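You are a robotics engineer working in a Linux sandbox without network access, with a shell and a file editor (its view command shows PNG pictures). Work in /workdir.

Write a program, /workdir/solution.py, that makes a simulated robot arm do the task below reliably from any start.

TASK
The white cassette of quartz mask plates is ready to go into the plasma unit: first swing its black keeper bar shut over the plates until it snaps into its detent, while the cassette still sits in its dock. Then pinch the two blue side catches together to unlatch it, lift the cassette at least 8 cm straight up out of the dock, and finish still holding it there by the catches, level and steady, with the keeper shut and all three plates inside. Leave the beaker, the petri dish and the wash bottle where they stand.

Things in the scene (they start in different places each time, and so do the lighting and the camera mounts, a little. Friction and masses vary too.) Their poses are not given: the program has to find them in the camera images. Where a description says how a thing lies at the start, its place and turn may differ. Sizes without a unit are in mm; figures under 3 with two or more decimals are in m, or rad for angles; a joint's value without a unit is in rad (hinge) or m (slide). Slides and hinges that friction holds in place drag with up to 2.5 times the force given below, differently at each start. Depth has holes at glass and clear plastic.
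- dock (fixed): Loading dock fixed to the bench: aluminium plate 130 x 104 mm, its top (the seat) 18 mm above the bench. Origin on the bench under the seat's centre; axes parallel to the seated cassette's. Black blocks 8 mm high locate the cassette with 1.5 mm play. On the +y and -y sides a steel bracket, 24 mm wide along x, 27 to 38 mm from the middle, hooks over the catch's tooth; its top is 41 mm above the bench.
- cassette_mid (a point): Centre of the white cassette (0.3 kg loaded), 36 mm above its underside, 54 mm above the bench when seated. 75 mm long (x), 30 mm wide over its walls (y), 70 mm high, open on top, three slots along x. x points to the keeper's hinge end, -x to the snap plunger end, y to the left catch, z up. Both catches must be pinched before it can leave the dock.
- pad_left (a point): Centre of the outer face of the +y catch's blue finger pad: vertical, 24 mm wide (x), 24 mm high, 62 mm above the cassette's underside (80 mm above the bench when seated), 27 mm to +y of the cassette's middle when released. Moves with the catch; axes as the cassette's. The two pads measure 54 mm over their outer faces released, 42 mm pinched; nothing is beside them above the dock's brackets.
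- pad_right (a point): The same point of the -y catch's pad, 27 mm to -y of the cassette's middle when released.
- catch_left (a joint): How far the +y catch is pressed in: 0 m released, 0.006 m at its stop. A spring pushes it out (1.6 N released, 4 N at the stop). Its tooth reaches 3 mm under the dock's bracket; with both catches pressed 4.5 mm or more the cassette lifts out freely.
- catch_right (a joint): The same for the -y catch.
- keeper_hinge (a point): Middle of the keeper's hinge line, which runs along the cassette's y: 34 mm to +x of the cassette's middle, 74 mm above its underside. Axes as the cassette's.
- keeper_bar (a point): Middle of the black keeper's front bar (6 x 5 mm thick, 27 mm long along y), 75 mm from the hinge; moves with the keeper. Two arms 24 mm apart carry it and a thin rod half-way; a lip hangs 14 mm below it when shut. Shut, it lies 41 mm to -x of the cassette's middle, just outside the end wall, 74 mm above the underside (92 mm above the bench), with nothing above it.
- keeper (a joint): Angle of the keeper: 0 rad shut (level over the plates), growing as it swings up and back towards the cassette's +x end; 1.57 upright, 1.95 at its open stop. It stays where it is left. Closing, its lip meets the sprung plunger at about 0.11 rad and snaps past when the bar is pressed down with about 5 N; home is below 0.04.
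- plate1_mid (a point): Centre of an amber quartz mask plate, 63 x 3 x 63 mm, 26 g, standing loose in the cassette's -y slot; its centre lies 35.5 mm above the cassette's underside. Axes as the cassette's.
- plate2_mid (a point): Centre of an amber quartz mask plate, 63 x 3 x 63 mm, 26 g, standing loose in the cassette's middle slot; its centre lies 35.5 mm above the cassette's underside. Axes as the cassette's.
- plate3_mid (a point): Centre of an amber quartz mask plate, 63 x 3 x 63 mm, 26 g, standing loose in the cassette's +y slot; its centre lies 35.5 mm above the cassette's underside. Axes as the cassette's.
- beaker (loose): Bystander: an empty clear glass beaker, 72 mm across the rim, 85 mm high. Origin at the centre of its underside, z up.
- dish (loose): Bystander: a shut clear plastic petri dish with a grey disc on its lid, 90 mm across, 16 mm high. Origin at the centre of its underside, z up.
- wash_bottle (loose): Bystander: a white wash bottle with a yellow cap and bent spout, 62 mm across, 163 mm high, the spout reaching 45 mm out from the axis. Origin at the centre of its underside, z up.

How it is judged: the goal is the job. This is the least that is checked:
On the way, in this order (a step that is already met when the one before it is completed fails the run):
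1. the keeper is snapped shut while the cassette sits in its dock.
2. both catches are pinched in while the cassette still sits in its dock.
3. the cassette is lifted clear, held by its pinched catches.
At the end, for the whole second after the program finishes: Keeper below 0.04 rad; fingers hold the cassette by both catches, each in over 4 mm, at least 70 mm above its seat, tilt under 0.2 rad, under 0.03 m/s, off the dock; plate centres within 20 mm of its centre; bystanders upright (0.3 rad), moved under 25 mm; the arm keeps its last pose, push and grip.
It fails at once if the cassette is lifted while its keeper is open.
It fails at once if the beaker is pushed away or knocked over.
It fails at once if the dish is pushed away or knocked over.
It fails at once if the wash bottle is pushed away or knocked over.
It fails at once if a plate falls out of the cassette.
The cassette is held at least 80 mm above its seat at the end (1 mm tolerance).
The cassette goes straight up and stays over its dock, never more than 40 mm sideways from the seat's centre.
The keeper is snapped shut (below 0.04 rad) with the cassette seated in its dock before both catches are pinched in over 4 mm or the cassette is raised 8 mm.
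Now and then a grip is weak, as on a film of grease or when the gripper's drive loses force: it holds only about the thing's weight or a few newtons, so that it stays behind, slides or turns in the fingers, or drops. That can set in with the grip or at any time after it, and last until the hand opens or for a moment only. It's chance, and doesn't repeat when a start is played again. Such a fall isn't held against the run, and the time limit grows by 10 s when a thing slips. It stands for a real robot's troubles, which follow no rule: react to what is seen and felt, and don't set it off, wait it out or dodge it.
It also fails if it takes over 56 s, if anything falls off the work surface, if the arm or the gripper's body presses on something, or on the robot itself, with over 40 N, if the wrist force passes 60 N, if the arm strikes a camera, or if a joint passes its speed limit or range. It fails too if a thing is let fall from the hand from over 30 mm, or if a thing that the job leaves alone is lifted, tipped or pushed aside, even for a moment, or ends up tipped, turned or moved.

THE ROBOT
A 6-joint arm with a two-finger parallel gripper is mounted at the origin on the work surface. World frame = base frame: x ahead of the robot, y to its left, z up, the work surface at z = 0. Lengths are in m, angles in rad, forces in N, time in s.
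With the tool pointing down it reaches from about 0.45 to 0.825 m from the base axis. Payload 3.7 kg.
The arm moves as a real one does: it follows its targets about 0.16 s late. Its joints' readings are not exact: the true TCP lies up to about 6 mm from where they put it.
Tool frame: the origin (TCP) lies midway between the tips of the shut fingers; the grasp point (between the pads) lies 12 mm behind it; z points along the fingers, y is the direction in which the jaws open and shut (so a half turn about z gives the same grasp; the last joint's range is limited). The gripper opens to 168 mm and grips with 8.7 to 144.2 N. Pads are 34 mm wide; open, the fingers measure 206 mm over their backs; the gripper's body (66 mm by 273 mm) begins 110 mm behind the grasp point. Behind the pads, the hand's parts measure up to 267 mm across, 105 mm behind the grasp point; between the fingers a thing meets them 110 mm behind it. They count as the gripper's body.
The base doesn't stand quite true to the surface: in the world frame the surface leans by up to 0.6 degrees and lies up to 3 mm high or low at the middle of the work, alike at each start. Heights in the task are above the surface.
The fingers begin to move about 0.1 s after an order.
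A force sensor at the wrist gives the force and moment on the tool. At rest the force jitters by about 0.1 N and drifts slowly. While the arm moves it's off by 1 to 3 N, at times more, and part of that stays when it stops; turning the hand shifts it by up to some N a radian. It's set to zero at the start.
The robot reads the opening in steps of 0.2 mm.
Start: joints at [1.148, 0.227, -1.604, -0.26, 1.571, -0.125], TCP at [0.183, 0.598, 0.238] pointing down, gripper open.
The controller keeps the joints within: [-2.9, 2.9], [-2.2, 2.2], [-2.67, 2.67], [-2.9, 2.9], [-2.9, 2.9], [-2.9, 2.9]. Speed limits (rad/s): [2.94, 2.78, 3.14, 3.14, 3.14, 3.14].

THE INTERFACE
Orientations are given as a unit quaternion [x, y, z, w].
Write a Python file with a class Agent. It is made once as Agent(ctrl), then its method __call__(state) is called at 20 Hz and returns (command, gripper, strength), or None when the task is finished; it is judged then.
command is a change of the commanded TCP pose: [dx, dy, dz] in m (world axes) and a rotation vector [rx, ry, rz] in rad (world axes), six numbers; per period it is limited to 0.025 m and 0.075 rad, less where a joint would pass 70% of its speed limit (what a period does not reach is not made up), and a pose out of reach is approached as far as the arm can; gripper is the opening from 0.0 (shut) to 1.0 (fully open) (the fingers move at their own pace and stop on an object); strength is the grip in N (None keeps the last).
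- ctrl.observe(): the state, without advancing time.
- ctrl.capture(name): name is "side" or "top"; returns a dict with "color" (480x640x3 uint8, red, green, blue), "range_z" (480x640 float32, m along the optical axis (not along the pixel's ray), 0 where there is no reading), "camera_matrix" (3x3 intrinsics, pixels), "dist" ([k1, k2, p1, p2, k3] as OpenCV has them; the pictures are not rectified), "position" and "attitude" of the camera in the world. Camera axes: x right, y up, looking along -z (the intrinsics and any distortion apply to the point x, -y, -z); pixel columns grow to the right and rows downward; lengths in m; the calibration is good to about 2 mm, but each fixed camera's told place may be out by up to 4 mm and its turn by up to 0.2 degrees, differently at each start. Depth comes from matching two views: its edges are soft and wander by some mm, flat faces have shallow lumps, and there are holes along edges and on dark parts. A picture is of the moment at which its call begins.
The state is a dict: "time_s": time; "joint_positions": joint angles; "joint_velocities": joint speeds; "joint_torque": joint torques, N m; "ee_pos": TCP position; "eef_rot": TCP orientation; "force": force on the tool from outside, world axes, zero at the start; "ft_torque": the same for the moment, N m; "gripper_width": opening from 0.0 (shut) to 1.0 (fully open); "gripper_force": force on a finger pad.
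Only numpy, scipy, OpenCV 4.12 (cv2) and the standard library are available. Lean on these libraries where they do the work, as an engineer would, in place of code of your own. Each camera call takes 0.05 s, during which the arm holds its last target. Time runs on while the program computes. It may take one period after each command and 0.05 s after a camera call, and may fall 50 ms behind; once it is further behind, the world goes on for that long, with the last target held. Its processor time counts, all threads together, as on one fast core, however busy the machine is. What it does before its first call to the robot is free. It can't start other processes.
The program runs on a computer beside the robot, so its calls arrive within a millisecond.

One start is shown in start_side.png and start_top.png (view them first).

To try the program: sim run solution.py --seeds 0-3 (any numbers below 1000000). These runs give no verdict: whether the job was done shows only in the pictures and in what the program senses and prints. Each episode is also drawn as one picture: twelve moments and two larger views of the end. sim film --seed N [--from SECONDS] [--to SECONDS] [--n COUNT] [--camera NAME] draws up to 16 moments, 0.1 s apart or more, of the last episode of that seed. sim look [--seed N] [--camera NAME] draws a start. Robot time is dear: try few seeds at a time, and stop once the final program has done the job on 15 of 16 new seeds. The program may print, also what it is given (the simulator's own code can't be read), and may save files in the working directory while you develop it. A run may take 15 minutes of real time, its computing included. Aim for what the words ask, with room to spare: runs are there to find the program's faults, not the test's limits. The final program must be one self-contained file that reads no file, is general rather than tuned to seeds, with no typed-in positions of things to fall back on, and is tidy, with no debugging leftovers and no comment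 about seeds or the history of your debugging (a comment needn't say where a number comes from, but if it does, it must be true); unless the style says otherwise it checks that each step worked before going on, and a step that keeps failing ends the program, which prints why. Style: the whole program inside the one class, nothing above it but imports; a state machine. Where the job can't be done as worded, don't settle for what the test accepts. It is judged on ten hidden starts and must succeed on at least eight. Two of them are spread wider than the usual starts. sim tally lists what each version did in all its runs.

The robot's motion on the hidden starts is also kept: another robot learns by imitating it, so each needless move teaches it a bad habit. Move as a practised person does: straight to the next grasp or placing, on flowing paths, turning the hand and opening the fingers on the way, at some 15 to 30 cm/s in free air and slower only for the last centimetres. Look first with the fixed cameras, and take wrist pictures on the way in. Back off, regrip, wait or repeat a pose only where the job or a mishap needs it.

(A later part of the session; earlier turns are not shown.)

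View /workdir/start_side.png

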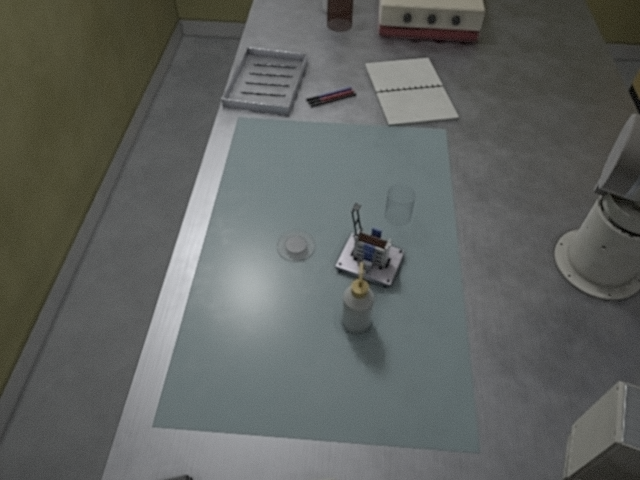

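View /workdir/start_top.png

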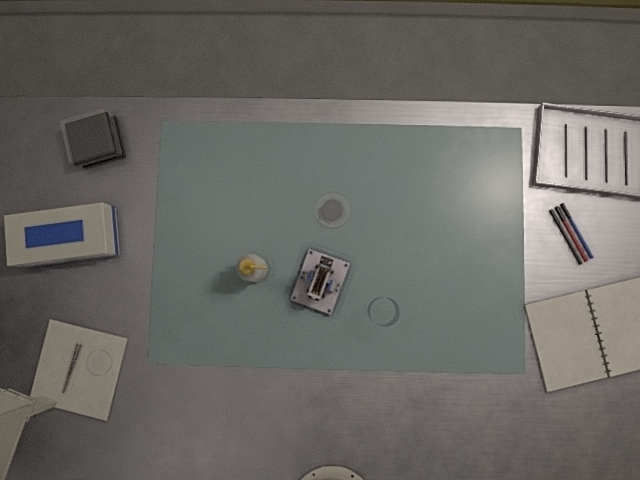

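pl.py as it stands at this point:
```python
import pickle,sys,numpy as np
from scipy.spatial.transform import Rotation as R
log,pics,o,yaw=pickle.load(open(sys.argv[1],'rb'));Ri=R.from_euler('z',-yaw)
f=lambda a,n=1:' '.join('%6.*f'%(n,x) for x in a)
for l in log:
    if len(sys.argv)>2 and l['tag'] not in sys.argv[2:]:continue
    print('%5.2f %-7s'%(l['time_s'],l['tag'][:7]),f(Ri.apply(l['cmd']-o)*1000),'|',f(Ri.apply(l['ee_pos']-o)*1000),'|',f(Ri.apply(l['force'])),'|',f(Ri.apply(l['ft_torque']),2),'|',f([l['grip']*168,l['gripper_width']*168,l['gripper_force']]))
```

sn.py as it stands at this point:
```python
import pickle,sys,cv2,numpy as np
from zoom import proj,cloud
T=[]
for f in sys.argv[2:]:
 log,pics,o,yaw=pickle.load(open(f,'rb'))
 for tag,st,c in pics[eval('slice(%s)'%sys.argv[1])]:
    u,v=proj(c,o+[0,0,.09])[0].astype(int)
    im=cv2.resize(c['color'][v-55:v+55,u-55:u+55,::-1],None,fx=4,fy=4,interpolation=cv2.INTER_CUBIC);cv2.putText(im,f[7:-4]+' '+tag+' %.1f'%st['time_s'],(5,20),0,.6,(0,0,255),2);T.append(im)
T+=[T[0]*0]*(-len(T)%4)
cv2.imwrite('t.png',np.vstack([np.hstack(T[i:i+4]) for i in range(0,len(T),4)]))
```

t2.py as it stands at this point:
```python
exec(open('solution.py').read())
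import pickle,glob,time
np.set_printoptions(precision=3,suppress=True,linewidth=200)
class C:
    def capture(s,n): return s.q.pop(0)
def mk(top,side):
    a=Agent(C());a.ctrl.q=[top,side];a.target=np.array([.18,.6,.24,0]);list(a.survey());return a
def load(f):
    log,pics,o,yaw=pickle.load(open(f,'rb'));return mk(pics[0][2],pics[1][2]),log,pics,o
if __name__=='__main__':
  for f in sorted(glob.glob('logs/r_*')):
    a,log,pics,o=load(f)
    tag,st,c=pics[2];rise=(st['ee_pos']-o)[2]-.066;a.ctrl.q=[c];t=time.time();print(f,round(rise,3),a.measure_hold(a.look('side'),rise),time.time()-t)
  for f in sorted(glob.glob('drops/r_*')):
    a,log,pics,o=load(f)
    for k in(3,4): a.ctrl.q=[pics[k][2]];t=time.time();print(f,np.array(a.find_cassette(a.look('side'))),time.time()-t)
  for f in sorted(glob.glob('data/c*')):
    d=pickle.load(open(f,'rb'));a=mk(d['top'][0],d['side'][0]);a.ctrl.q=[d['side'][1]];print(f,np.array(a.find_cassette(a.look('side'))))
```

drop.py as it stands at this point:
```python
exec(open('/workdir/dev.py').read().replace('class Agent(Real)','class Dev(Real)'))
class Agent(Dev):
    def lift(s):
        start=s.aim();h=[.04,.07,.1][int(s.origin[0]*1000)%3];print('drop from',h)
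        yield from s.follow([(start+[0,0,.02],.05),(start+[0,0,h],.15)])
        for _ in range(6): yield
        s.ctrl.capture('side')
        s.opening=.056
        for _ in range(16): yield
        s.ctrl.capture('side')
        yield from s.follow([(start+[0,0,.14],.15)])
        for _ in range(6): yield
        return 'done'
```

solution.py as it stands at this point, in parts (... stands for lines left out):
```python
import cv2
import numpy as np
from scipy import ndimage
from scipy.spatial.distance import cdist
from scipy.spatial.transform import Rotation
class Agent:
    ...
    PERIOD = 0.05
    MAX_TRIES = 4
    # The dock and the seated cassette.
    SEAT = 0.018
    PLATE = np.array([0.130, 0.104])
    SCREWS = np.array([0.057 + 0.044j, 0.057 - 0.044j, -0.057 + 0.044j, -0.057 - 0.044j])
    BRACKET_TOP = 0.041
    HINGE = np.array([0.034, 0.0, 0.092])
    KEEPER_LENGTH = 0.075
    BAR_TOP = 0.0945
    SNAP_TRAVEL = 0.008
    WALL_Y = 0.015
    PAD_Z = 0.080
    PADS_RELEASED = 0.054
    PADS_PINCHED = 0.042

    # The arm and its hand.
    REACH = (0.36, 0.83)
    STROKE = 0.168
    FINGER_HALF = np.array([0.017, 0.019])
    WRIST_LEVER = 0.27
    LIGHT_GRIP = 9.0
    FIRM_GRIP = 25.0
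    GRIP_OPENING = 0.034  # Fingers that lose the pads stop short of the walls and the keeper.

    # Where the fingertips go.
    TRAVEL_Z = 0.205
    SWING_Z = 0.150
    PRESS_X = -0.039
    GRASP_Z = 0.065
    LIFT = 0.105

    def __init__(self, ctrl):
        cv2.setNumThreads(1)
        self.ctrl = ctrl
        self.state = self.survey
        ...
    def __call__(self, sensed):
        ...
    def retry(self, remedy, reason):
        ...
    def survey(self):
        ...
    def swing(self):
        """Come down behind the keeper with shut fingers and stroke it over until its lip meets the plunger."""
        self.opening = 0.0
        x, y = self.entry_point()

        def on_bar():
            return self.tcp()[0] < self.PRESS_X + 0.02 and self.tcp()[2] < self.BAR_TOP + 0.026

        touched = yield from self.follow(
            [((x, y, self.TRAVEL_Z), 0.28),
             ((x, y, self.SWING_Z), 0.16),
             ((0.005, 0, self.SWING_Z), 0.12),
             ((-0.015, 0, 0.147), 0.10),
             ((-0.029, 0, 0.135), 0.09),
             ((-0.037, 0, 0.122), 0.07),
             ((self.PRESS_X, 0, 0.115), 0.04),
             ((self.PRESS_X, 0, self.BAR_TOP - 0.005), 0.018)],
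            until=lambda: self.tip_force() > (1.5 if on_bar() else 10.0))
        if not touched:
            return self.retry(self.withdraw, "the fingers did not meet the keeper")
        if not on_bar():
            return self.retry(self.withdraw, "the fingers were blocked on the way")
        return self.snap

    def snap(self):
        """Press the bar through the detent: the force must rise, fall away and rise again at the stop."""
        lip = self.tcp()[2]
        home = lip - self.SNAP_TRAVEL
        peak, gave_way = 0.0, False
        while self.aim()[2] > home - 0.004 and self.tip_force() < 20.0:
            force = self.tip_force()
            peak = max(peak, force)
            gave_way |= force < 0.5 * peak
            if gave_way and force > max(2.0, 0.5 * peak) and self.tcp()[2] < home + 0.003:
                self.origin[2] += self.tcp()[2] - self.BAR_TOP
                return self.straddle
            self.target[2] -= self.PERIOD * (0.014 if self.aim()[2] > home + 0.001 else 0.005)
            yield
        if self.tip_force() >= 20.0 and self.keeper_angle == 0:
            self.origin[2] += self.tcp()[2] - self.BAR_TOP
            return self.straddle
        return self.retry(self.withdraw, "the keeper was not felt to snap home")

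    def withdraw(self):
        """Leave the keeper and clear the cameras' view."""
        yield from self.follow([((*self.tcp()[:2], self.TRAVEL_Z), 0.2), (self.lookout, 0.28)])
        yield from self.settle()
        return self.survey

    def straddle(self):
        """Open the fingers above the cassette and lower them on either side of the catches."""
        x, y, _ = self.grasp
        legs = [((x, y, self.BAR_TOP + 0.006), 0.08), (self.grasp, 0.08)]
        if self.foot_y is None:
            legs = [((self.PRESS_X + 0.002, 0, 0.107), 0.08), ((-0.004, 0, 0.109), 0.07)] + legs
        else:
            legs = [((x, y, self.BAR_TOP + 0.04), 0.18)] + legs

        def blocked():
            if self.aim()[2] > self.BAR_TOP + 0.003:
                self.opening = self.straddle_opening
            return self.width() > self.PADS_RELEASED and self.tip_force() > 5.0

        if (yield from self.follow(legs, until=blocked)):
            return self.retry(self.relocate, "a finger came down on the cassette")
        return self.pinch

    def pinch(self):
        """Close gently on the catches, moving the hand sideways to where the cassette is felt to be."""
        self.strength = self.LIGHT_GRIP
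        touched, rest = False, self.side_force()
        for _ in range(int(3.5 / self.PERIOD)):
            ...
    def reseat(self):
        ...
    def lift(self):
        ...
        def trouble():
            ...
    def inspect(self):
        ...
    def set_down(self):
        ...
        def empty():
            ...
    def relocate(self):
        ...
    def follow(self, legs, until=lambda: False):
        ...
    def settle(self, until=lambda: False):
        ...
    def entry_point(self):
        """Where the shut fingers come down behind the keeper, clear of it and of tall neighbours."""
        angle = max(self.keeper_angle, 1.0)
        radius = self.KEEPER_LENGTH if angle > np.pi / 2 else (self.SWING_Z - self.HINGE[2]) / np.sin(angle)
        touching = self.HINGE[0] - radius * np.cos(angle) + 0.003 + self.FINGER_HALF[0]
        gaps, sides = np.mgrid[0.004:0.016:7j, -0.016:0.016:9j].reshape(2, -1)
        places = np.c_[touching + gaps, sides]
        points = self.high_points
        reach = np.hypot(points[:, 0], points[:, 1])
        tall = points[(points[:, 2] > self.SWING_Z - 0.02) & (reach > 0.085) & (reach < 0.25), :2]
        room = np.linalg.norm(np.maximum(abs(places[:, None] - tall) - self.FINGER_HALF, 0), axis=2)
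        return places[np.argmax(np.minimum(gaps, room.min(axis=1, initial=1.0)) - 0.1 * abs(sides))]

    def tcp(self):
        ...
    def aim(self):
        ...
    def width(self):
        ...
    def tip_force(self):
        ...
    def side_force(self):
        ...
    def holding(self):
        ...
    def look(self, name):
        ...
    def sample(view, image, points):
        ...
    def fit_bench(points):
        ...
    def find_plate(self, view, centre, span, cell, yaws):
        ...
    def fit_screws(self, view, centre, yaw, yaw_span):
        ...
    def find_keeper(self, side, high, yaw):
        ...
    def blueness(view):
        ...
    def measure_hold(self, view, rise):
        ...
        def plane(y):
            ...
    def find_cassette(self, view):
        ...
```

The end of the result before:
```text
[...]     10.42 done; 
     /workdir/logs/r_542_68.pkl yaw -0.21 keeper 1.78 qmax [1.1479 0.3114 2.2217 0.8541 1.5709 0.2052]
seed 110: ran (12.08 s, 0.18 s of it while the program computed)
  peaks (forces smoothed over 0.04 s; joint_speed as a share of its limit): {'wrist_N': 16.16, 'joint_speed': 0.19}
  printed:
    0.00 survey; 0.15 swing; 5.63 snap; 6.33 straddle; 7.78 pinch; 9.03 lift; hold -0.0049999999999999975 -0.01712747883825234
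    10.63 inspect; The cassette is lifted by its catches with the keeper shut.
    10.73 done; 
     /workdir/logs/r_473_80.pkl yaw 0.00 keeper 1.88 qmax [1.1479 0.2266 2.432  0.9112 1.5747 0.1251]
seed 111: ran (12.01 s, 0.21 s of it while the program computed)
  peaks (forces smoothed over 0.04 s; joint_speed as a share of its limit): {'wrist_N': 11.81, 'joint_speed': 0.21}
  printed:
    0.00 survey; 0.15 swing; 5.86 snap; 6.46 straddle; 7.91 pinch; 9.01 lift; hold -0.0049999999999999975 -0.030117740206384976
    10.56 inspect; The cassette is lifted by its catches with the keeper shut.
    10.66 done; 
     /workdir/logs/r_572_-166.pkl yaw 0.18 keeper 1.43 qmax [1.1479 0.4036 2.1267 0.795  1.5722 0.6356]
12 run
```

```bash
cd /workdir; python pl.py logs/r_461_-82.pkl swing withdraw| sed -n 52,86p | cut -c1-140;  python sn.py 0,4 logs/r_461_-82.pkl logs/r_622_-25.pkl logs/r_557_174.pkl; python - <<'E'
from t2 import *
a,log,pics,o=load('logs/r_461_-82.pkl');print(a.keeper_angle,a.hand_yaw,a.axes,a.entry_point(),a.origin,a.side_origin)
E
```

View /workdir/t.png

```text
 2.90 swing     40.2   34.2  200.9 |   39.6   92.4  204.5 |   -0.8   -1.2   -0.1 |  -0.05   0.04  -0.02 |    0.0    0.6    0.0
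 2.95 swing     40.4   21.8  199.5 |   39.7   78.5  203.9 |   -0.8   -0.9    0.2 |  -0.05   0.03  -0.02 |    0.0    0.6    0.0
 3.00 swing     40.4   12.2  196.6 |   39.8   64.5  203.3 |   -0.5    0.1    0.0 |  -0.04   0.05  -0.03 |    0.0    0.6    0.0
 3.05 swing     40.5    5.4  192.1 |   39.9   50.7  202.6 |   -1.0   -0.1   -0.5 |  -0.09   0.05  -0.02 |    0.0    0.6    0.0
 3.10 swing     40.6    1.4  186.3 |   40.1   37.4  201.5 |   -1.7   -1.4    0.4 |  -0.19   0.04  -0.04 |    0.0    0.6    0.0
 3.15 swing     40.6    0.2  178.9 |   40.1   25.6  199.6 |   -1.0   -2.8    1.4 |  -0.30   0.03  -0.03 |    0.0    0.6    0.0
 3.20 swing     40.6    0.2  170.9 |   40.0   15.8  196.4 |   -1.0   -3.6    1.4 |  -0.35   0.05  -0.04 |    0.0    0.6    0.0
 3.25 swing     40.6    0.2  162.9 |   40.0    8.6  191.9 |   -0.8   -2.9    0.3 |  -0.30   0.07  -0.02 |    0.0    0.6    0.0
 3.30 swing     39.7    0.2  156.0 |   40.3    3.8  186.6 |   -1.0   -3.3    1.5 |  -0.31   0.04  -0.04 |    0.0    0.6    0.0
 3.35 swing     37.7    0.2  150.7 |   40.5    1.2  180.2 |   -1.1   -2.5    0.5 |  -0.23   0.05  -0.05 |    0.0    0.6    0.0
 3.40 swing     34.5    0.2  147.0 |   40.4    0.3  172.9 |   -0.9   -1.3    0.3 |  -0.14   0.02  -0.04 |    0.0    0.6    0.0
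 3.45 swing     30.0    0.2  144.9 |   39.9    0.2  165.5 |    0.1   -1.4   -0.0 |  -0.10  -0.03  -0.03 |    0.0    0.6    0.0
 3.50 swing     24.4    0.2  144.4 |   38.5    0.6  158.5 |    0.3   -0.8   -0.9 |  -0.06  -0.07  -0.04 |    0.0    0.6    0.0
 3.55 swing     18.4    0.2  144.4 |   36.2    1.0  152.7 |    0.4   -0.3   -1.1 |  -0.05  -0.10  -0.02 |    0.0    0.6    0.0
 3.60 swing     12.6    0.2  144.3 |   32.8    1.4  148.3 |    0.3   -0.4   -0.8 |  -0.05  -0.10  -0.03 |    0.0    0.6    0.0
 3.65 swing      7.0    0.2  144.1 |   28.4    1.6  145.5 |    0.2   -0.2   -1.4 |  -0.04  -0.07  -0.02 |    0.0    0.6    0.0
 3.70 swing      1.5    0.2  143.7 |   23.5    1.5  144.5 |   -0.4    0.1   -2.0 |  -0.02  -0.08  -0.05 |    0.0    0.6    0.1
 3.75 swing     -3.7    0.2  143.1 |   18.3    1.0  144.8 |   -0.1   -0.3   -0.8 |   0.03  -0.09  -0.03 |    0.0    0.6    0.2
 3.80 swing     -8.4    0.2  142.1 |   13.2    0.4  145.6 |    0.2   -0.5   -0.5 |   0.04  -0.08  -0.02 |    0.0    0.6    0.2
 3.85 swing    -12.8    0.2  140.6 |    8.0   -0.1  146.2 |   -0.4   -0.9    0.4 |   0.02  -0.06  -0.03 |    0.0    0.6    0.2
 3.90 swing    -16.9    0.2  138.6 |    2.9   -0.4  146.2 |   -0.8   -0.4   -0.4 |   0.04  -0.14  -0.03 |    0.0    0.6    0.5
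 3.95 swing    -20.8    0.2  136.3 |   -2.1   -0.5  145.6 |    0.4   -0.8   -1.0 |   0.17  -0.41  -0.02 |    0.0    0.6    1.0
 4.00 withdra  -20.3    0.2  138.2 |   -6.3    0.2  144.2 |    8.4   -1.6   -9.1 |  -0.17  -2.85   0.09 |    0.0    0.6    5.0
 4.05 withdra  -19.4    0.2  142.1 |   -9.9    1.1  142.4 |   15.5   -3.7  -14.9 |  -0.82  -4.93   0.18 |    0.0    0.6    8.5
 4.10 withdra  -18.1    0.2  148.0 |  -14.7    0.6  140.5 |   -2.8   -0.7   -1.7 |  -0.11   0.31  -0.04 |    0.0    0.6    0.0
 4.15 withdra  -16.3    0.2  155.7 |  -17.9    0.2  139.8 |   -2.6   -1.1   -1.4 |  -0.08   0.26  -0.02 |    0.0    0.6    0.0
 4.20 withdra  -14.1    0.2  165.5 |  -19.2    0.4  140.8 |   -2.1   -0.9   -2.0 |  -0.07   0.18  -0.04 |    0.0    0.6    0.0
 4.25 withdra  -11.9    0.2  175.2 |  -19.4    0.9  143.5 |   -1.2   -0.4   -2.4 |  -0.03   0.12  -0.02 |    0.0    0.6    0.0
 4.30 withdra   -9.8    1.7  184.1 |  -18.6    0.9  148.5 |   -1.8   -0.3   -2.5 |  -0.02   0.13  -0.01 |    0.0    0.6    0.0
 4.35 withdra   -8.0    5.9  191.0 |  -16.9    0.8  155.8 |   -1.9   -0.9   -1.9 |  -0.08   0.11  -0.04 |    0.0    0.6    0.0
 4.40 withdra   -6.5   12.9  196.2 |  -14.6    0.5  164.6 |   -1.1   -1.8   -0.4 |  -0.13   0.08  -0.04 |    0.0    0.6    0.0
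 4.45 withdra   -5.3   22.8  199.5 |  -12.2    0.9  173.8 |   -0.5   -2.1    0.8 |  -0.21   0.04  -0.04 |    0.0    0.6    0.0
 4.50 withdra   -4.4   35.4  201.0 |  -10.0    2.8  182.3 |   -0.3   -3.2    0.8 |  -0.29   0.03  -0.04 |    0.0    0.6    0.0
 4.55 withdra   -3.7   49.4  201.6 |   -8.2    6.9  189.1 |   -0.6   -2.7    1.4 |  -0.32   0.01  -0.03 |    0.0    0.6    0.0
 4.60 withdra   -2.9   63.3  202.2 |   -6.8   13.7  194.2 |   -0.8   -3.1    1.6 |  -0.35   0.03  -0.03 |    0.0    0.6    0.0
1.1000000000000005 0.4339490816987239 [[ 0.907 -0.42   0.   ]
 [ 0.42   0.907  0.   ]
 [ 0.     0.     1.   ]] [0.04 0.  ] [ 0.462 -0.082  0.001] [ 0.46  -0.085  0.004]
```

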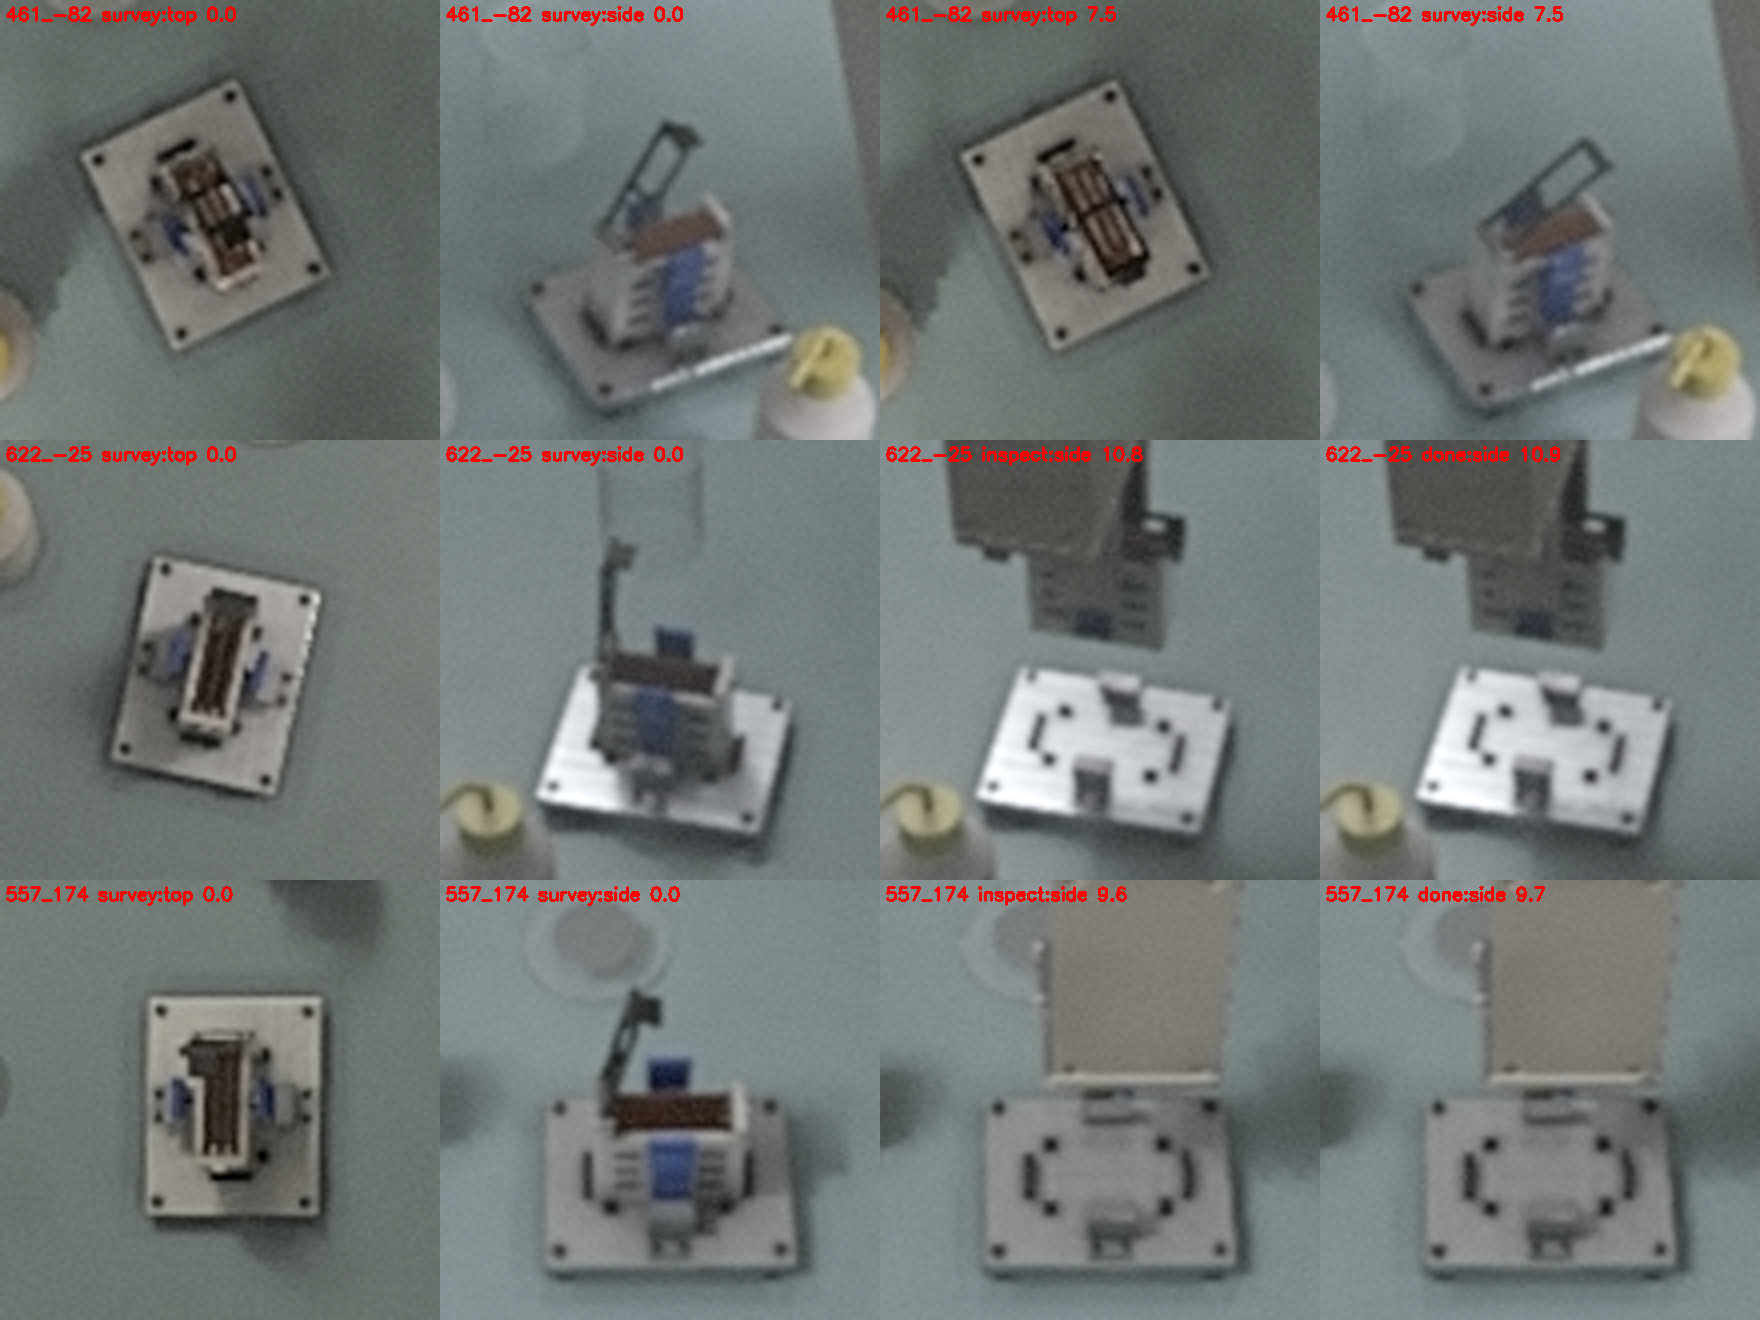

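```bash
cd /workdir; python - <<'E'
import pickle,glob,numpy as np
for f in sorted(glob.glob('logs/r_*')):
    log=pickle.load(open(f,'rb'))[0];L=[l for l in log if l['tag'] in('lift','inspect','done')][3:]
    print(f,min(l['gripper_force'] for l in L),np.ptp([l['gripper_width']*168 for l in L]))
s=open('solution.py').read()
def rep(a,b):
    global s
    assert s.count(a)==1,a
    s=s.replace(a,b)
rep("    BAR_TOP = 0.0945\n    SNAP_TRAVEL = 0.008\n","    KEEPER_TOP = 0.094\n    SNAP_ANGLE = 0.11\n")
rep("    SWING_Z = 0.150\n    PRESS_X = -0.039\n","    SWING_RADIUS = 0.055  # On the keeper's arms, short of the bar, whose edge can hook a fingertip.\n")
a=s.index("        x, y = self.entry_point()");b=s.index("    def withdraw")
s=s[:a]+'''        x, y = self.entry_point()
        angles = np.linspace(np.pi / 2, 0.32, 8)
        arc = self.HINGE + [self.FINGER_HALF[0], 0, 0] + self.SWING_RADIUS * np.c_[-np.cos(angles), 0 * angles, np.sin(angles)]
        start = max(np.flatnonzero(angles >= min(self.keeper_angle + 0.25, np.pi / 2)))
        legs = [((x, y, self.TRAVEL_Z), 0.28), ((x, y, arc[start, 2]), 0.16)]
        legs += list(zip(arc, np.linspace(0.13, 0.06, len(arc))))[start + 1:]
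        legs += [((self.HINGE[0] + self.FINGER_HALF[0] - self.SWING_RADIUS, 0, self.KEEPER_TOP - 0.006), 0.016)]

        def nearly_shut():
            return self.tcp()[2] < self.KEEPER_TOP + 0.022

        if not (yield from self.follow(legs, until=lambda: self.tip_force() > (2.0 if nearly_shut() else 10.0))):
            return self.retry(self.withdraw, "the fingers did not meet the keeper")
        if not nearly_shut():
            return self.retry(self.withdraw, "the fingers were blocked on the way")
        return self.snap

    def snap(self):
        """Press the keeper through its detent: the force must rise, fall away and rise again at the stop."""
        home = self.tcp()[2] - self.SNAP_ANGLE * self.SWING_RADIUS
        peak, gave_way, shut = 0.0, False, False
        while not shut:
            force = self.tip_force()
            peak = max(peak, force)
            gave_way |= force < 0.5 * peak
            at_stop = gave_way and force > max(2.0, 0.5 * peak) and self.tcp()[2] < home + 0.003
            shut = at_stop or (force > 20.0 and self.keeper_angle == 0)
            if not shut and (force > 20.0 or self.aim()[2] < home - 0.005):
                return self.retry(self.withdraw, "the keeper was not felt to snap home")
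            if not shut:
                self.target[2] -= self.PERIOD * (0.012 if self.aim()[2] > home + 0.0005 else 0.005)
                yield
        self.origin[2] += self.tcp()[2] - self.KEEPER_TOP
        return self.straddle

'''+s[b:]
a=s.index("    def straddle");b=s.index("    def pinch")
s=s[:a]+'''    def straddle(self):
        """Open the fingers above the cassette and lower them on either side of the catches."""
        above = np.r_[self.grasp[:2], self.KEEPER_TOP + 0.012]
        if self.foot_y is None:
            approach = [(above - [0.002, 0, 0.002], 0.06), (above, 0.006)]
        else:
            approach = [(above + [0, 0, 0.03], 0.18)]

        def blocked():
            if self.aim()[2] > self.KEEPER_TOP + 0.002:
                self.opening = self.straddle_opening
            return self.width() > self.PADS_RELEASED and self.tip_force() > 5.0

        if (yield from self.follow(approach + [(self.grasp, 0.08)], until=blocked)):
            return self.retry(self.relocate, "a finger came down on the cassette")
        return self.pinch

'''+s[b:]
rep('''        angle = max(self.keeper_angle, 1.0)
        radius = self.KEEPER_LENGTH if angle > np.pi / 2 else (self.SWING_Z - self.HINGE[2]) / np.sin(angle)
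''','''        angle = max(self.keeper_angle, 0.5)
        radius = self.KEEPER_LENGTH if angle > np.pi / 2 else self.SWING_RADIUS
''')
rep("self.SWING_Z - 0.02","0.125")
open('solution.py','w').write(s)
E
cat > drop.py <<'E'
exec(open('/workdir/dev.py').read().replace('class Agent(Real)','class Dev(Real)'))
class Agent(Dev):
    def lift(s):
        s.strength=25
        start=s.aim();k=int(s.origin[0]*1000)%3;dy=[.004,.002,-.003][k];print('drop dy',dy)
        yield from s.follow([(start+[0,0,.02],.05),(start+[0,dy,.08],.15)])
        for _ in range(6): yield
        s.opening=.056
        for _ in range(10): yield
        s.opening=.07
        yield from s.follow([(start+[0,0,.125],.15)])
        for _ in range(6): yield
        s.ctrl.capture('side')
        yield from s.follow([(start+[0,0.25,.14],.28)])
        for _ in range(6): yield
        s.ctrl.capture('top')
        return None
E
mv logs/* old/; sim run drop.py --seeds 103,1,5,6,9 | grep -v drawn;  python pl.py logs/r_461*.pkl swing snap straddle| tail -n 85 | cut -c1-140; python sn.py 2,4 logs/*
```

View /workdir/t.png

```text
logs/r_461_-82.pkl 24.999123215675354 0.0
logs/r_470_-115.pkl 24.996426701545715 0.18797762171170262
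logs/r_473_80.pkl 24.99188482761383 0.18797762171170262
logs/r_491_-28.pkl 24.998317658901215 0.18797762171170262
logs/r_519_59.pkl 24.995203614234924 0.0
logs/r_540_3.pkl 24.97798204421997 0.18797762171170262
logs/r_542_68.pkl 24.99563992023468 0.18797762171170262
logs/r_548_-13.pkl 24.97138738632202 0.18797762171170262
logs/r_557_174.pkl 24.992977380752563 0.18797762171170262
logs/r_572_-166.pkl 24.992035925388336 0.0
logs/r_578_-35.pkl 24.99322682619095 0.18797762171170262
logs/r_622_-25.pkl 24.9947190284729 0.18797762171170262
seed 103: ran (12.9 s)
  peaks (forces smoothed over 0.04 s; joint_speed as a share of its limit): {'wrist_N': 12.0, 'joint_speed': 0.23}
  printed:
    0.00 survey; 0.15 swing; 4.55 snap; 4.85 straddle; 6.25 pinch; drop dy -0.003
    7.35 lift; 11.50 done; 
     /workdir/logs/r_461_-82.pkl yaw 0.43 keeper 1.10 qmax [1.1479 0.5366 2.3851 0.9114 1.5721 0.7928]
seed 1: ran (12.97 s, 0.17 s of it while the program computed)
  peaks (forces smoothed over 0.04 s; joint_speed as a share of its limit): {'wrist_N': 11.77, 'joint_speed': 0.16}
  printed:
    0.00 survey; 0.15 swing; 4.58 snap; 4.92 straddle; 6.33 pinch; drop dy -0.003
    7.42 lift; 11.57 done; 
     /workdir/logs/r_569_195.pkl yaw 0.53 keeper 1.90 qmax [1.1479 0.4968 1.9361 0.7875 1.5714 0.3391]
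seed 5: ran (12.99 s, 0.14 s of it while the program computed)
  peaks (forces smoothed over 0.04 s; joint_speed as a share of its limit): {'wrist_N': 14.44, 'joint_speed': 0.23}
  printed:
    0.00 survey; 0.15 swing; 4.54 snap; 4.94 straddle; 6.34 pinch; drop dy -0.003
    7.44 lift; 11.59 done; 
     /workdir/logs/r_572_70.pkl yaw -0.26 keeper 1.08 qmax [1.1479 0.4969 2.0277 0.821  1.5709 0.6081]
seed 6: ran (13.43 s, 0.18 s of it while the program computed)
  peaks (forces smoothed over 0.04 s; joint_speed as a share of its limit): {'wrist_N': 14.93, 'joint_speed': 0.19}
  printed:
    0.00 survey; 0.15 swing; 5.03 snap; 5.38 straddle; 6.78 pinch; drop dy -0.003
    7.88 lift; 12.03 done; 
     /workdir/logs/r_524_49.pkl yaw -0.15 keeper 1.45 qmax [1.1479 0.2816 2.1979 0.8741 1.5708 0.5154]
seed 9: ran (12.93 s, 0.13 s of it while the program computed)
  peaks (forces smoothed over 0.04 s; joint_speed as a share of its limit): {'wrist_N': 16.18, 'joint_speed': 0.19}
  printed:
    0.00 survey; 0.15 swing; 4.48 snap; 4.88 straddle; 6.28 pinch; drop dy -0.003
    7.38 lift; 11.53 done; 
     /workdir/logs/r_575_11.pkl yaw 0.33 keeper 1.15 qmax [1.1479 0.3583 2.0318 0.8221 1.5717 0.4533]
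5 run
 2.00 swing     41.3  229.8  209.3 |   41.2  287.6  213.3 |   -1.0   -0.0    0.3 |  -0.01   0.05  -0.01 |    0.0    0.6    0.0
 2.05 swing     41.5  215.8  208.7 |   41.4  273.6  212.7 |   -0.4   -1.2   -0.2 |  -0.04   0.05  -0.03 |    0.0    0.6    0.0
 2.10 swing     41.7  201.8  208.1 |   41.6  259.6  212.3 |   -0.4   -1.6   -0.0 |  -0.03   0.05  -0.03 |    0.0    0.6    0.0
 2.15 swing     42.0  187.9  207.5 |   41.9  245.6  211.9 |   -0.1   -0.6    0.8 |  -0.02  -0.00  -0.01 |    0.0    0.6    0.0
 2.20 swing     42.2  173.9  206.9 |   41.8  231.7  211.0 |   -0.7   -0.8    0.2 |  -0.04   0.04  -0.03 |    0.0    0.6    0.0
 2.25 swing     42.4  159.9  206.3 |   41.6  217.8  209.9 |   -0.4   -1.2   -0.0 |  -0.04   0.05  -0.02 |    0.0    0.6    0.0
 2.30 swing     42.7  145.9  205.7 |   41.8  203.9  209.2 |   -1.1   -0.0   -0.4 |  -0.04   0.07  -0.03 |    0.0    0.6    0.0
 2.35 swing     42.9  131.9  205.1 |   42.0  190.0  208.6 |   -1.1   -0.9   -0.6 |  -0.05   0.03  -0.02 |    0.0    0.6    0.0
 2.40 swing     43.1  117.9  204.5 |   42.2  176.0  208.0 |   -1.0   -0.7   -0.8 |  -0.03   0.04  -0.04 |    0.0    0.6    0.0
 2.45 swing     43.3  104.0  203.9 |   42.4  162.0  207.4 |   -0.8   -0.2   -0.3 |  -0.05   0.04  -0.02 |    0.0    0.6    0.0
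 2.50 swing     43.6   90.0  203.2 |   42.6  148.1  206.8 |   -0.8    0.0   -0.7 |  -0.03   0.05  -0.03 |    0.0    0.6    0.0
 2.55 swing     43.8   76.0  202.6 |   42.8  134.1  206.2 |   -0.2   -0.4   -0.8 |  -0.04   0.04  -0.02 |    0.0    0.6    0.0
 2.60 swing     44.0   62.0  202.0 |   43.0  120.2  205.6 |   -0.4    0.8   -0.4 |  -0.03   0.05  -0.03 |    0.0    0.6    0.0
 2.65 swing     44.3   48.0  201.4 |   43.2  106.2  205.0 |   -0.6    0.2   -0.6 |  -0.06   0.03  -0.02 |    0.0    0.6    0.0
 2.70 swing     44.5   34.0  200.8 |   43.4   92.3  204.4 |   -1.1   -1.1   -0.9 |  -0.04   0.07  -0.04 |    0.0    0.6    0.0
 2.75 swing     44.7   21.6  199.4 |   43.6   78.3  203.8 |   -0.2   -0.2    0.4 |  -0.05   0.03  -0.02 |    0.0    0.6    0.0
 2.80 swing     44.9   12.0  196.4 |   43.8   64.4  203.2 |   -0.8   -0.6    0.0 |  -0.06   0.02  -0.02 |    0.0    0.6    0.0
 2.85 swing     45.0    5.2  192.0 |   44.1   50.5  202.5 |   -0.9   -1.1    0.1 |  -0.09   0.05  -0.03 |    0.0    0.6    0.0
 2.90 swing     45.0    1.2  186.2 |   44.3   37.2  201.4 |   -0.8   -2.5    0.7 |  -0.19   0.02  -0.02 |    0.0    0.6    0.0
 2.95 swing     45.1    0.0  178.8 |   44.4   25.4  199.5 |   -0.7   -2.8    1.4 |  -0.29   0.02  -0.02 |    0.0    0.6    0.0
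 3.00 swing     45.1    0.0  170.8 |   44.4   15.6  196.3 |   -0.6   -2.3    1.4 |  -0.33   0.06  -0.04 |    0.0    0.6    0.0
 3.05 swing     45.1    0.0  162.8 |   44.4    8.5  191.8 |   -1.2   -1.9   -0.9 |  -0.27   0.08  -0.02 |    0.0    0.6    0.0
 3.10 swing     44.8    0.0  155.1 |   44.7    3.6  186.5 |   -1.5   -2.5    0.9 |  -0.31   0.05  -0.04 |    0.0    0.6    0.0
 3.15 swing     43.5    0.0  148.8 |   45.0    1.0  180.1 |   -0.9   -2.2    1.1 |  -0.24   0.03  -0.03 |    0.0    0.6    0.0
 3.20 swing     41.1    0.0  143.8 |   45.0    0.0  172.9 |   -0.8   -1.9    0.4 |  -0.15   0.03  -0.03 |    0.0    0.6    0.0
 3.25 swing     37.8    0.0  140.1 |   44.8   -0.1  165.3 |   -0.1   -1.0    0.3 |  -0.09  -0.01  -0.03 |    0.0    0.6    0.0
 3.30 swing     33.6    0.0  137.6 |   44.0    0.1  157.9 |   -0.3   -1.2   -0.3 |  -0.07  -0.04  -0.04 |    0.0    0.6    0.0
 3.35 swing     28.8    0.0  135.8 |   42.4    0.5  151.2 |   -0.4   -1.0   -1.5 |  -0.06  -0.05  -0.05 |    0.0    0.6    0.0
 3.40 swing     24.4    0.0  133.8 |   39.9    0.8  145.6 |   -0.4   -0.5   -1.2 |  -0.04  -0.05  -0.04 |    0.0    0.6    0.0
 3.45 swing     20.4    0.0  131.4 |   36.6    1.0  141.4 |    0.0   -1.0   -0.6 |  -0.06  -0.04  -0.03 |    0.0    0.6    0.0
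 3.50 swing     16.8    0.0  128.8 |   32.7    1.0  138.3 |   -0.4   -0.5   -1.1 |  -0.04   0.01  -0.04 |    0.0    0.6    0.0
 3.55 swing     13.6    0.0  126.0 |   28.9    0.7  136.3 |   -0.4    0.1   -0.1 |   0.07  -0.02  -0.03 |    0.0    0.6    0.4
 3.60 swing     10.8    0.0  123.2 |   25.1    0.3  134.8 |   -0.5   -0.1    0.3 |   0.04  -0.08  -0.03 |    0.0    0.6    0.3
 3.65 swing      8.3    0.0  120.4 |   21.5   -0.2  133.1 |   -0.4   -0.1    0.7 |   0.03  -0.08  -0.02 |    0.0    0.6    0.3
 3.70 swing      6.1    0.0  117.5 |   18.2   -0.5  131.0 |   -0.9    0.1   -0.1 |   0.05  -0.04  -0.04 |    0.0    0.6    0.3
 3.75 swing      4.2    0.0  114.6 |   15.0   -0.5  128.4 |   -0.5   -0.3    0.3 |   0.05  -0.04  -0.03 |    0.0    0.6    0.2
 3.80 swing      2.6    0.0  111.8 |   12.1   -0.4  125.3 |   -0.0   -0.4   -0.8 |   0.06  -0.05  -0.02 |    0.0    0.6    0.2
 3.85 swing      1.2    0.0  109.0 |    9.5   -0.3  122.3 |   -0.5   -0.6   -0.0 |   0.07  -0.05  -0.03 |    0.0    0.6    0.3
 3.90 swing      0.1    0.0  106.6 |    7.3   -0.2  119.3 |   -1.0   -0.3   -0.5 |   0.07  -0.05  -0.03 |    0.0    0.6    0.3
 3.95 swing     -0.6    0.0  104.7 |    5.4   -0.1  116.3 |   -0.5   -0.8   -0.2 |   0.06  -0.06  -0.03 |    0.0    0.6    0.2
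 4.00 swing     -1.1    0.0  103.1 |    3.7   -0.0  113.3 |   -1.0   -0.6   -0.4 |   0.00  -0.01  -0.03 |    0.0    0.6    0.2
 4.05 swing     -1.4    0.0  102.0 |    2.2    0.1  110.3 |   -1.4   -0.6   -0.9 |  -0.06   0.05  -0.04 |    0.0    0.6    0.1
 4.10 swing     -1.5    0.0  101.2 |    0.9    0.3  107.7 |   -1.1   -0.4   -0.6 |  -0.06   0.05  -0.03 |    0.0    0.6    0.1
 4.15 swing     -1.6    0.0  100.4 |    0.0    0.4  105.6 |   -1.0   -0.9   -0.1 |  -0.07   0.04  -0.03 |    0.0    0.6    0.1
 4.20 swing     -1.7    0.0   99.6 |   -0.6    0.4  103.9 |   -1.1   -0.7   -0.4 |  -0.06   0.05  -0.03 |    0.0    0.6    0.1
 4.25 swing     -1.8    0.0   98.8 |   -0.9    0.4  102.7 |   -0.6   -0.6   -0.2 |  -0.05   0.02  -0.03 |    0.0    0.6    0.1
 4.30 swing     -1.9    0.0   98.0 |   -1.0    0.4  101.8 |   -0.9   -0.2   -0.1 |  -0.03   0.04  -0.03 |    0.0    0.6    0.1
 4.35 swing     -2.0    0.0   97.2 |   -1.1    0.3  101.1 |   -1.2   -0.2    0.1 |  -0.01   0.06  -0.04 |    0.0    0.6    0.1
 4.40 swing     -2.2    0.0   96.4 |   -1.1    0.3  100.4 |   -1.2   -0.5    0.3 |  -0.02   0.08  -0.04 |    0.0    0.6    0.1
 4.45 swing     -2.3    0.0   95.6 |   -1.2    0.3   99.7 |   -0.9   -0.3    0.3 |  -0.01   0.07  -0.04 |    0.0    0.6    0.1
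 4.50 swing     -2.4    0.0   94.8 |   -1.4    0.3   98.9 |   -1.1   -0.5    0.2 |   0.01   0.11  -0.04 |    0.0    0.6    0.4
 4.55 snap      -2.4    0.0   94.2 |   -1.4    0.1   98.2 |   -2.6    1.5    6.9 |   0.55   0.64  -0.05 |    0.0    0.6    3.7
 4.60 snap      -2.4    0.0   93.6 |   -1.2   -0.1   97.7 |   -2.6    0.8    8.0 |   0.43   0.64  -0.05 |    0.0    0.6    4.0
 4.65 snap      -2.4    0.0   93.0 |   -1.3   -0.2   97.1 |   -2.1    0.7    6.1 |   0.30   0.48  -0.04 |    0.0    0.6    3.0
 4.70 snap      -2.4    0.0   92.4 |   -1.4   -0.2   96.3 |   -0.8   -0.7    3.5 |  -0.05   0.07  -0.03 |    0.0    0.6    2.0
 4.75 snap      -2.4    0.0   92.2 |   -1.6   -0.1   95.5 |   -0.6   -0.9   -0.1 |  -0.06   0.04  -0.04 |    0.0    0.6    0.0
 4.80 snap      -2.4    0.0   91.9 |   -1.9    0.2   94.4 |   -0.7   -0.7    0.9 |  -0.18  -0.08  -0.01 |    0.0    0.6    1.1
 4.85 straddl   -2.3    0.0   92.5 |   -1.7    0.1   94.0 |   -2.5    0.2    8.3 |   0.05   0.56  -0.05 |    0.0    0.6    4.2
 4.90 straddl   -2.3    0.0   93.7 |   -1.5   -0.2   93.8 |   -3.7    0.2   10.8 |   0.09   0.81  -0.07 |    0.0    0.6    5.5
 4.95 straddl   -2.3    0.0   95.5 |   -1.4   -0.4   93.7 |   -3.7    0.6   11.8 |   0.10   0.82  -0.06 |    0.0    0.6    6.0
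 5.00 straddl   -2.2    0.0   97.9 |   -1.4   -0.4   93.7 |   -3.5    0.4   11.4 |   0.09   0.80  -0.06 |    0.0    0.6    5.8
 5.05 straddl   -2.1    0.0  100.4 |   -1.6   -0.1   93.8 |    0.3   -0.1   10.1 |   0.06  -0.32  -0.00 |   80.0    0.6    5.4
 5.10 straddl   -1.9    0.0  102.3 |   -1.9    0.3   94.2 |    0.1   -2.1    3.5 |  -0.41  -0.32  -0.03 |   80.0    0.6    1.9
 5.15 straddl   -1.8    0.0  103.6 |   -2.6    1.0   94.9 |   -1.0   -0.6   -1.0 |  -0.03   0.06  -0.03 |   80.0    0.6    0.0
 5.20 straddl   -1.6   -0.0  104.4 |   -2.9    1.3   96.4 |   -1.0   -0.5   -1.0 |  -0.01   0.09  -0.03 |   80.0    3.9    0.0
 5.25 straddl   -1.4   -0.0  104.6 |   -2.7    1.1   98.8 |   -0.5   -0.7   -0.5 |  -0.04   0.06  -0.03 |   80.0   10.2    0.0
 5.30 straddl   -1.2   -0.0  104.8 |   -2.1    0.5  101.5 |   -0.4   -0.7    0.6 |  -0.06   0.05  -0.03 |   80.0   17.3    0.0
 5.35 straddl   -0.9   -0.0  105.1 |   -1.5   -0.0  103.6 |   -1.2   -0.3    0.9 |  -0.05   0.06  -0.04 |   80.0   25.0    0.0
 5.40 straddl   -0.7   -0.0  105.3 |   -1.1   -0.3  104.9 |   -1.2   -0.3    0.5 |  -0.05   0.08  -0.05 |   80.0   32.7    0.0
 5.45 straddl   -0.5   -0.0  105.5 |   -1.0   -0.2  105.4 |   -1.0   -0.4    0.3 |  -0.04   0.08  -0.05 |   80.0   40.4    0.0
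 5.50 straddl   -0.3   -0.0  105.2 |   -0.9    0.0  105.4 |   -1.2   -0.4   -0.3 |  -0.04   0.08  -0.04 |   80.0   48.3    0.0
 5.55 straddl   -0.2   -0.0  104.1 |   -0.8    0.2  105.5 |   -1.1   -0.5   -0.4 |  -0.03   0.07  -0.04 |   80.0   56.0    0.0
 5.60 straddl   -0.1   -0.0  102.2 |   -0.5    0.3  105.6 |   -1.0   -0.6   -0.5 |  -0.03   0.07  -0.03 |   80.0   63.9    0.0
 5.65 straddl   -0.0   -0.0   99.4 |   -0.2    0.3  105.8 |   -0.7   -0.8   -0.0 |  -0.05   0.04  -0.03 |   80.0   71.6    0.0
 5.70 straddl   -0.0    0.0   95.8 |    0.0    0.3  105.5 |   -1.3    0.0   -0.2 |  -0.01   0.10  -0.04 |   80.0   77.1    0.0
 5.75 straddl   -0.0    0.0   91.8 |    0.8   -0.3  105.1 |   -1.0   -0.1    0.9 |  -0.04   0.05  -0.05 |   80.0   79.0    0.0
 5.80 straddl   -0.0    0.0   87.8 |    1.4   -0.7  103.7 |   -0.9   -1.0    1.2 |  -0.08   0.03  -0.04 |   80.0   79.7    0.0
 5.85 straddl   -0.0    0.0   83.8 |    1.4   -0.7  101.0 |   -1.2   -0.4    1.1 |  -0.08   0.05  -0.05 |   80.0   79.9    0.0
 5.90 straddl   -0.0    0.0   79.8 |    1.2   -0.4   97.1 |   -1.1   -0.4    0.4 |  -0.06   0.05  -0.04 |   80.0   79.9    0.0
 5.95 straddl   -0.0    0.0   75.8 |    0.8   -0.0   92.8 |   -0.7   -0.2    0.3 |  -0.05   0.05  -0.03 |   80.0   80.1    0.0
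 6.00 straddl   -0.0    0.0   72.0 |    0.5    0.2   88.3 |   -0.7   -0.6   -0.7 |  -0.03   0.07  -0.05 |   80.0   80.1    0.0
 6.05 straddl   -0.0    0.0   69.1 |    0.3    0.4   84.1 |   -1.2   -0.6   -0.0 |  -0.05   0.05  -0.04 |   80.0   80.1    0.0
 6.10 straddl   -0.0    0.0   66.9 |    0.2    0.5   80.0 |   -0.6   -0.7   -0.3 |  -0.06   0.04  -0.03 |   80.0   80.1    0.0
 6.15 straddl   -0.0    0.0   65.6 |    0.1    0.6   76.0 |   -1.1   -0.4    0.0 |  -0.07   0.05  -0.04 |   80.0   80.1    0.0
 6.20 straddl   -0.0    0.0   65.0 |   -0.1    0.7   72.3 |   -1.0   -0.2   -0.4 |  -0.07   0.05  -0.03 |   80.0   80.1    0.0
```

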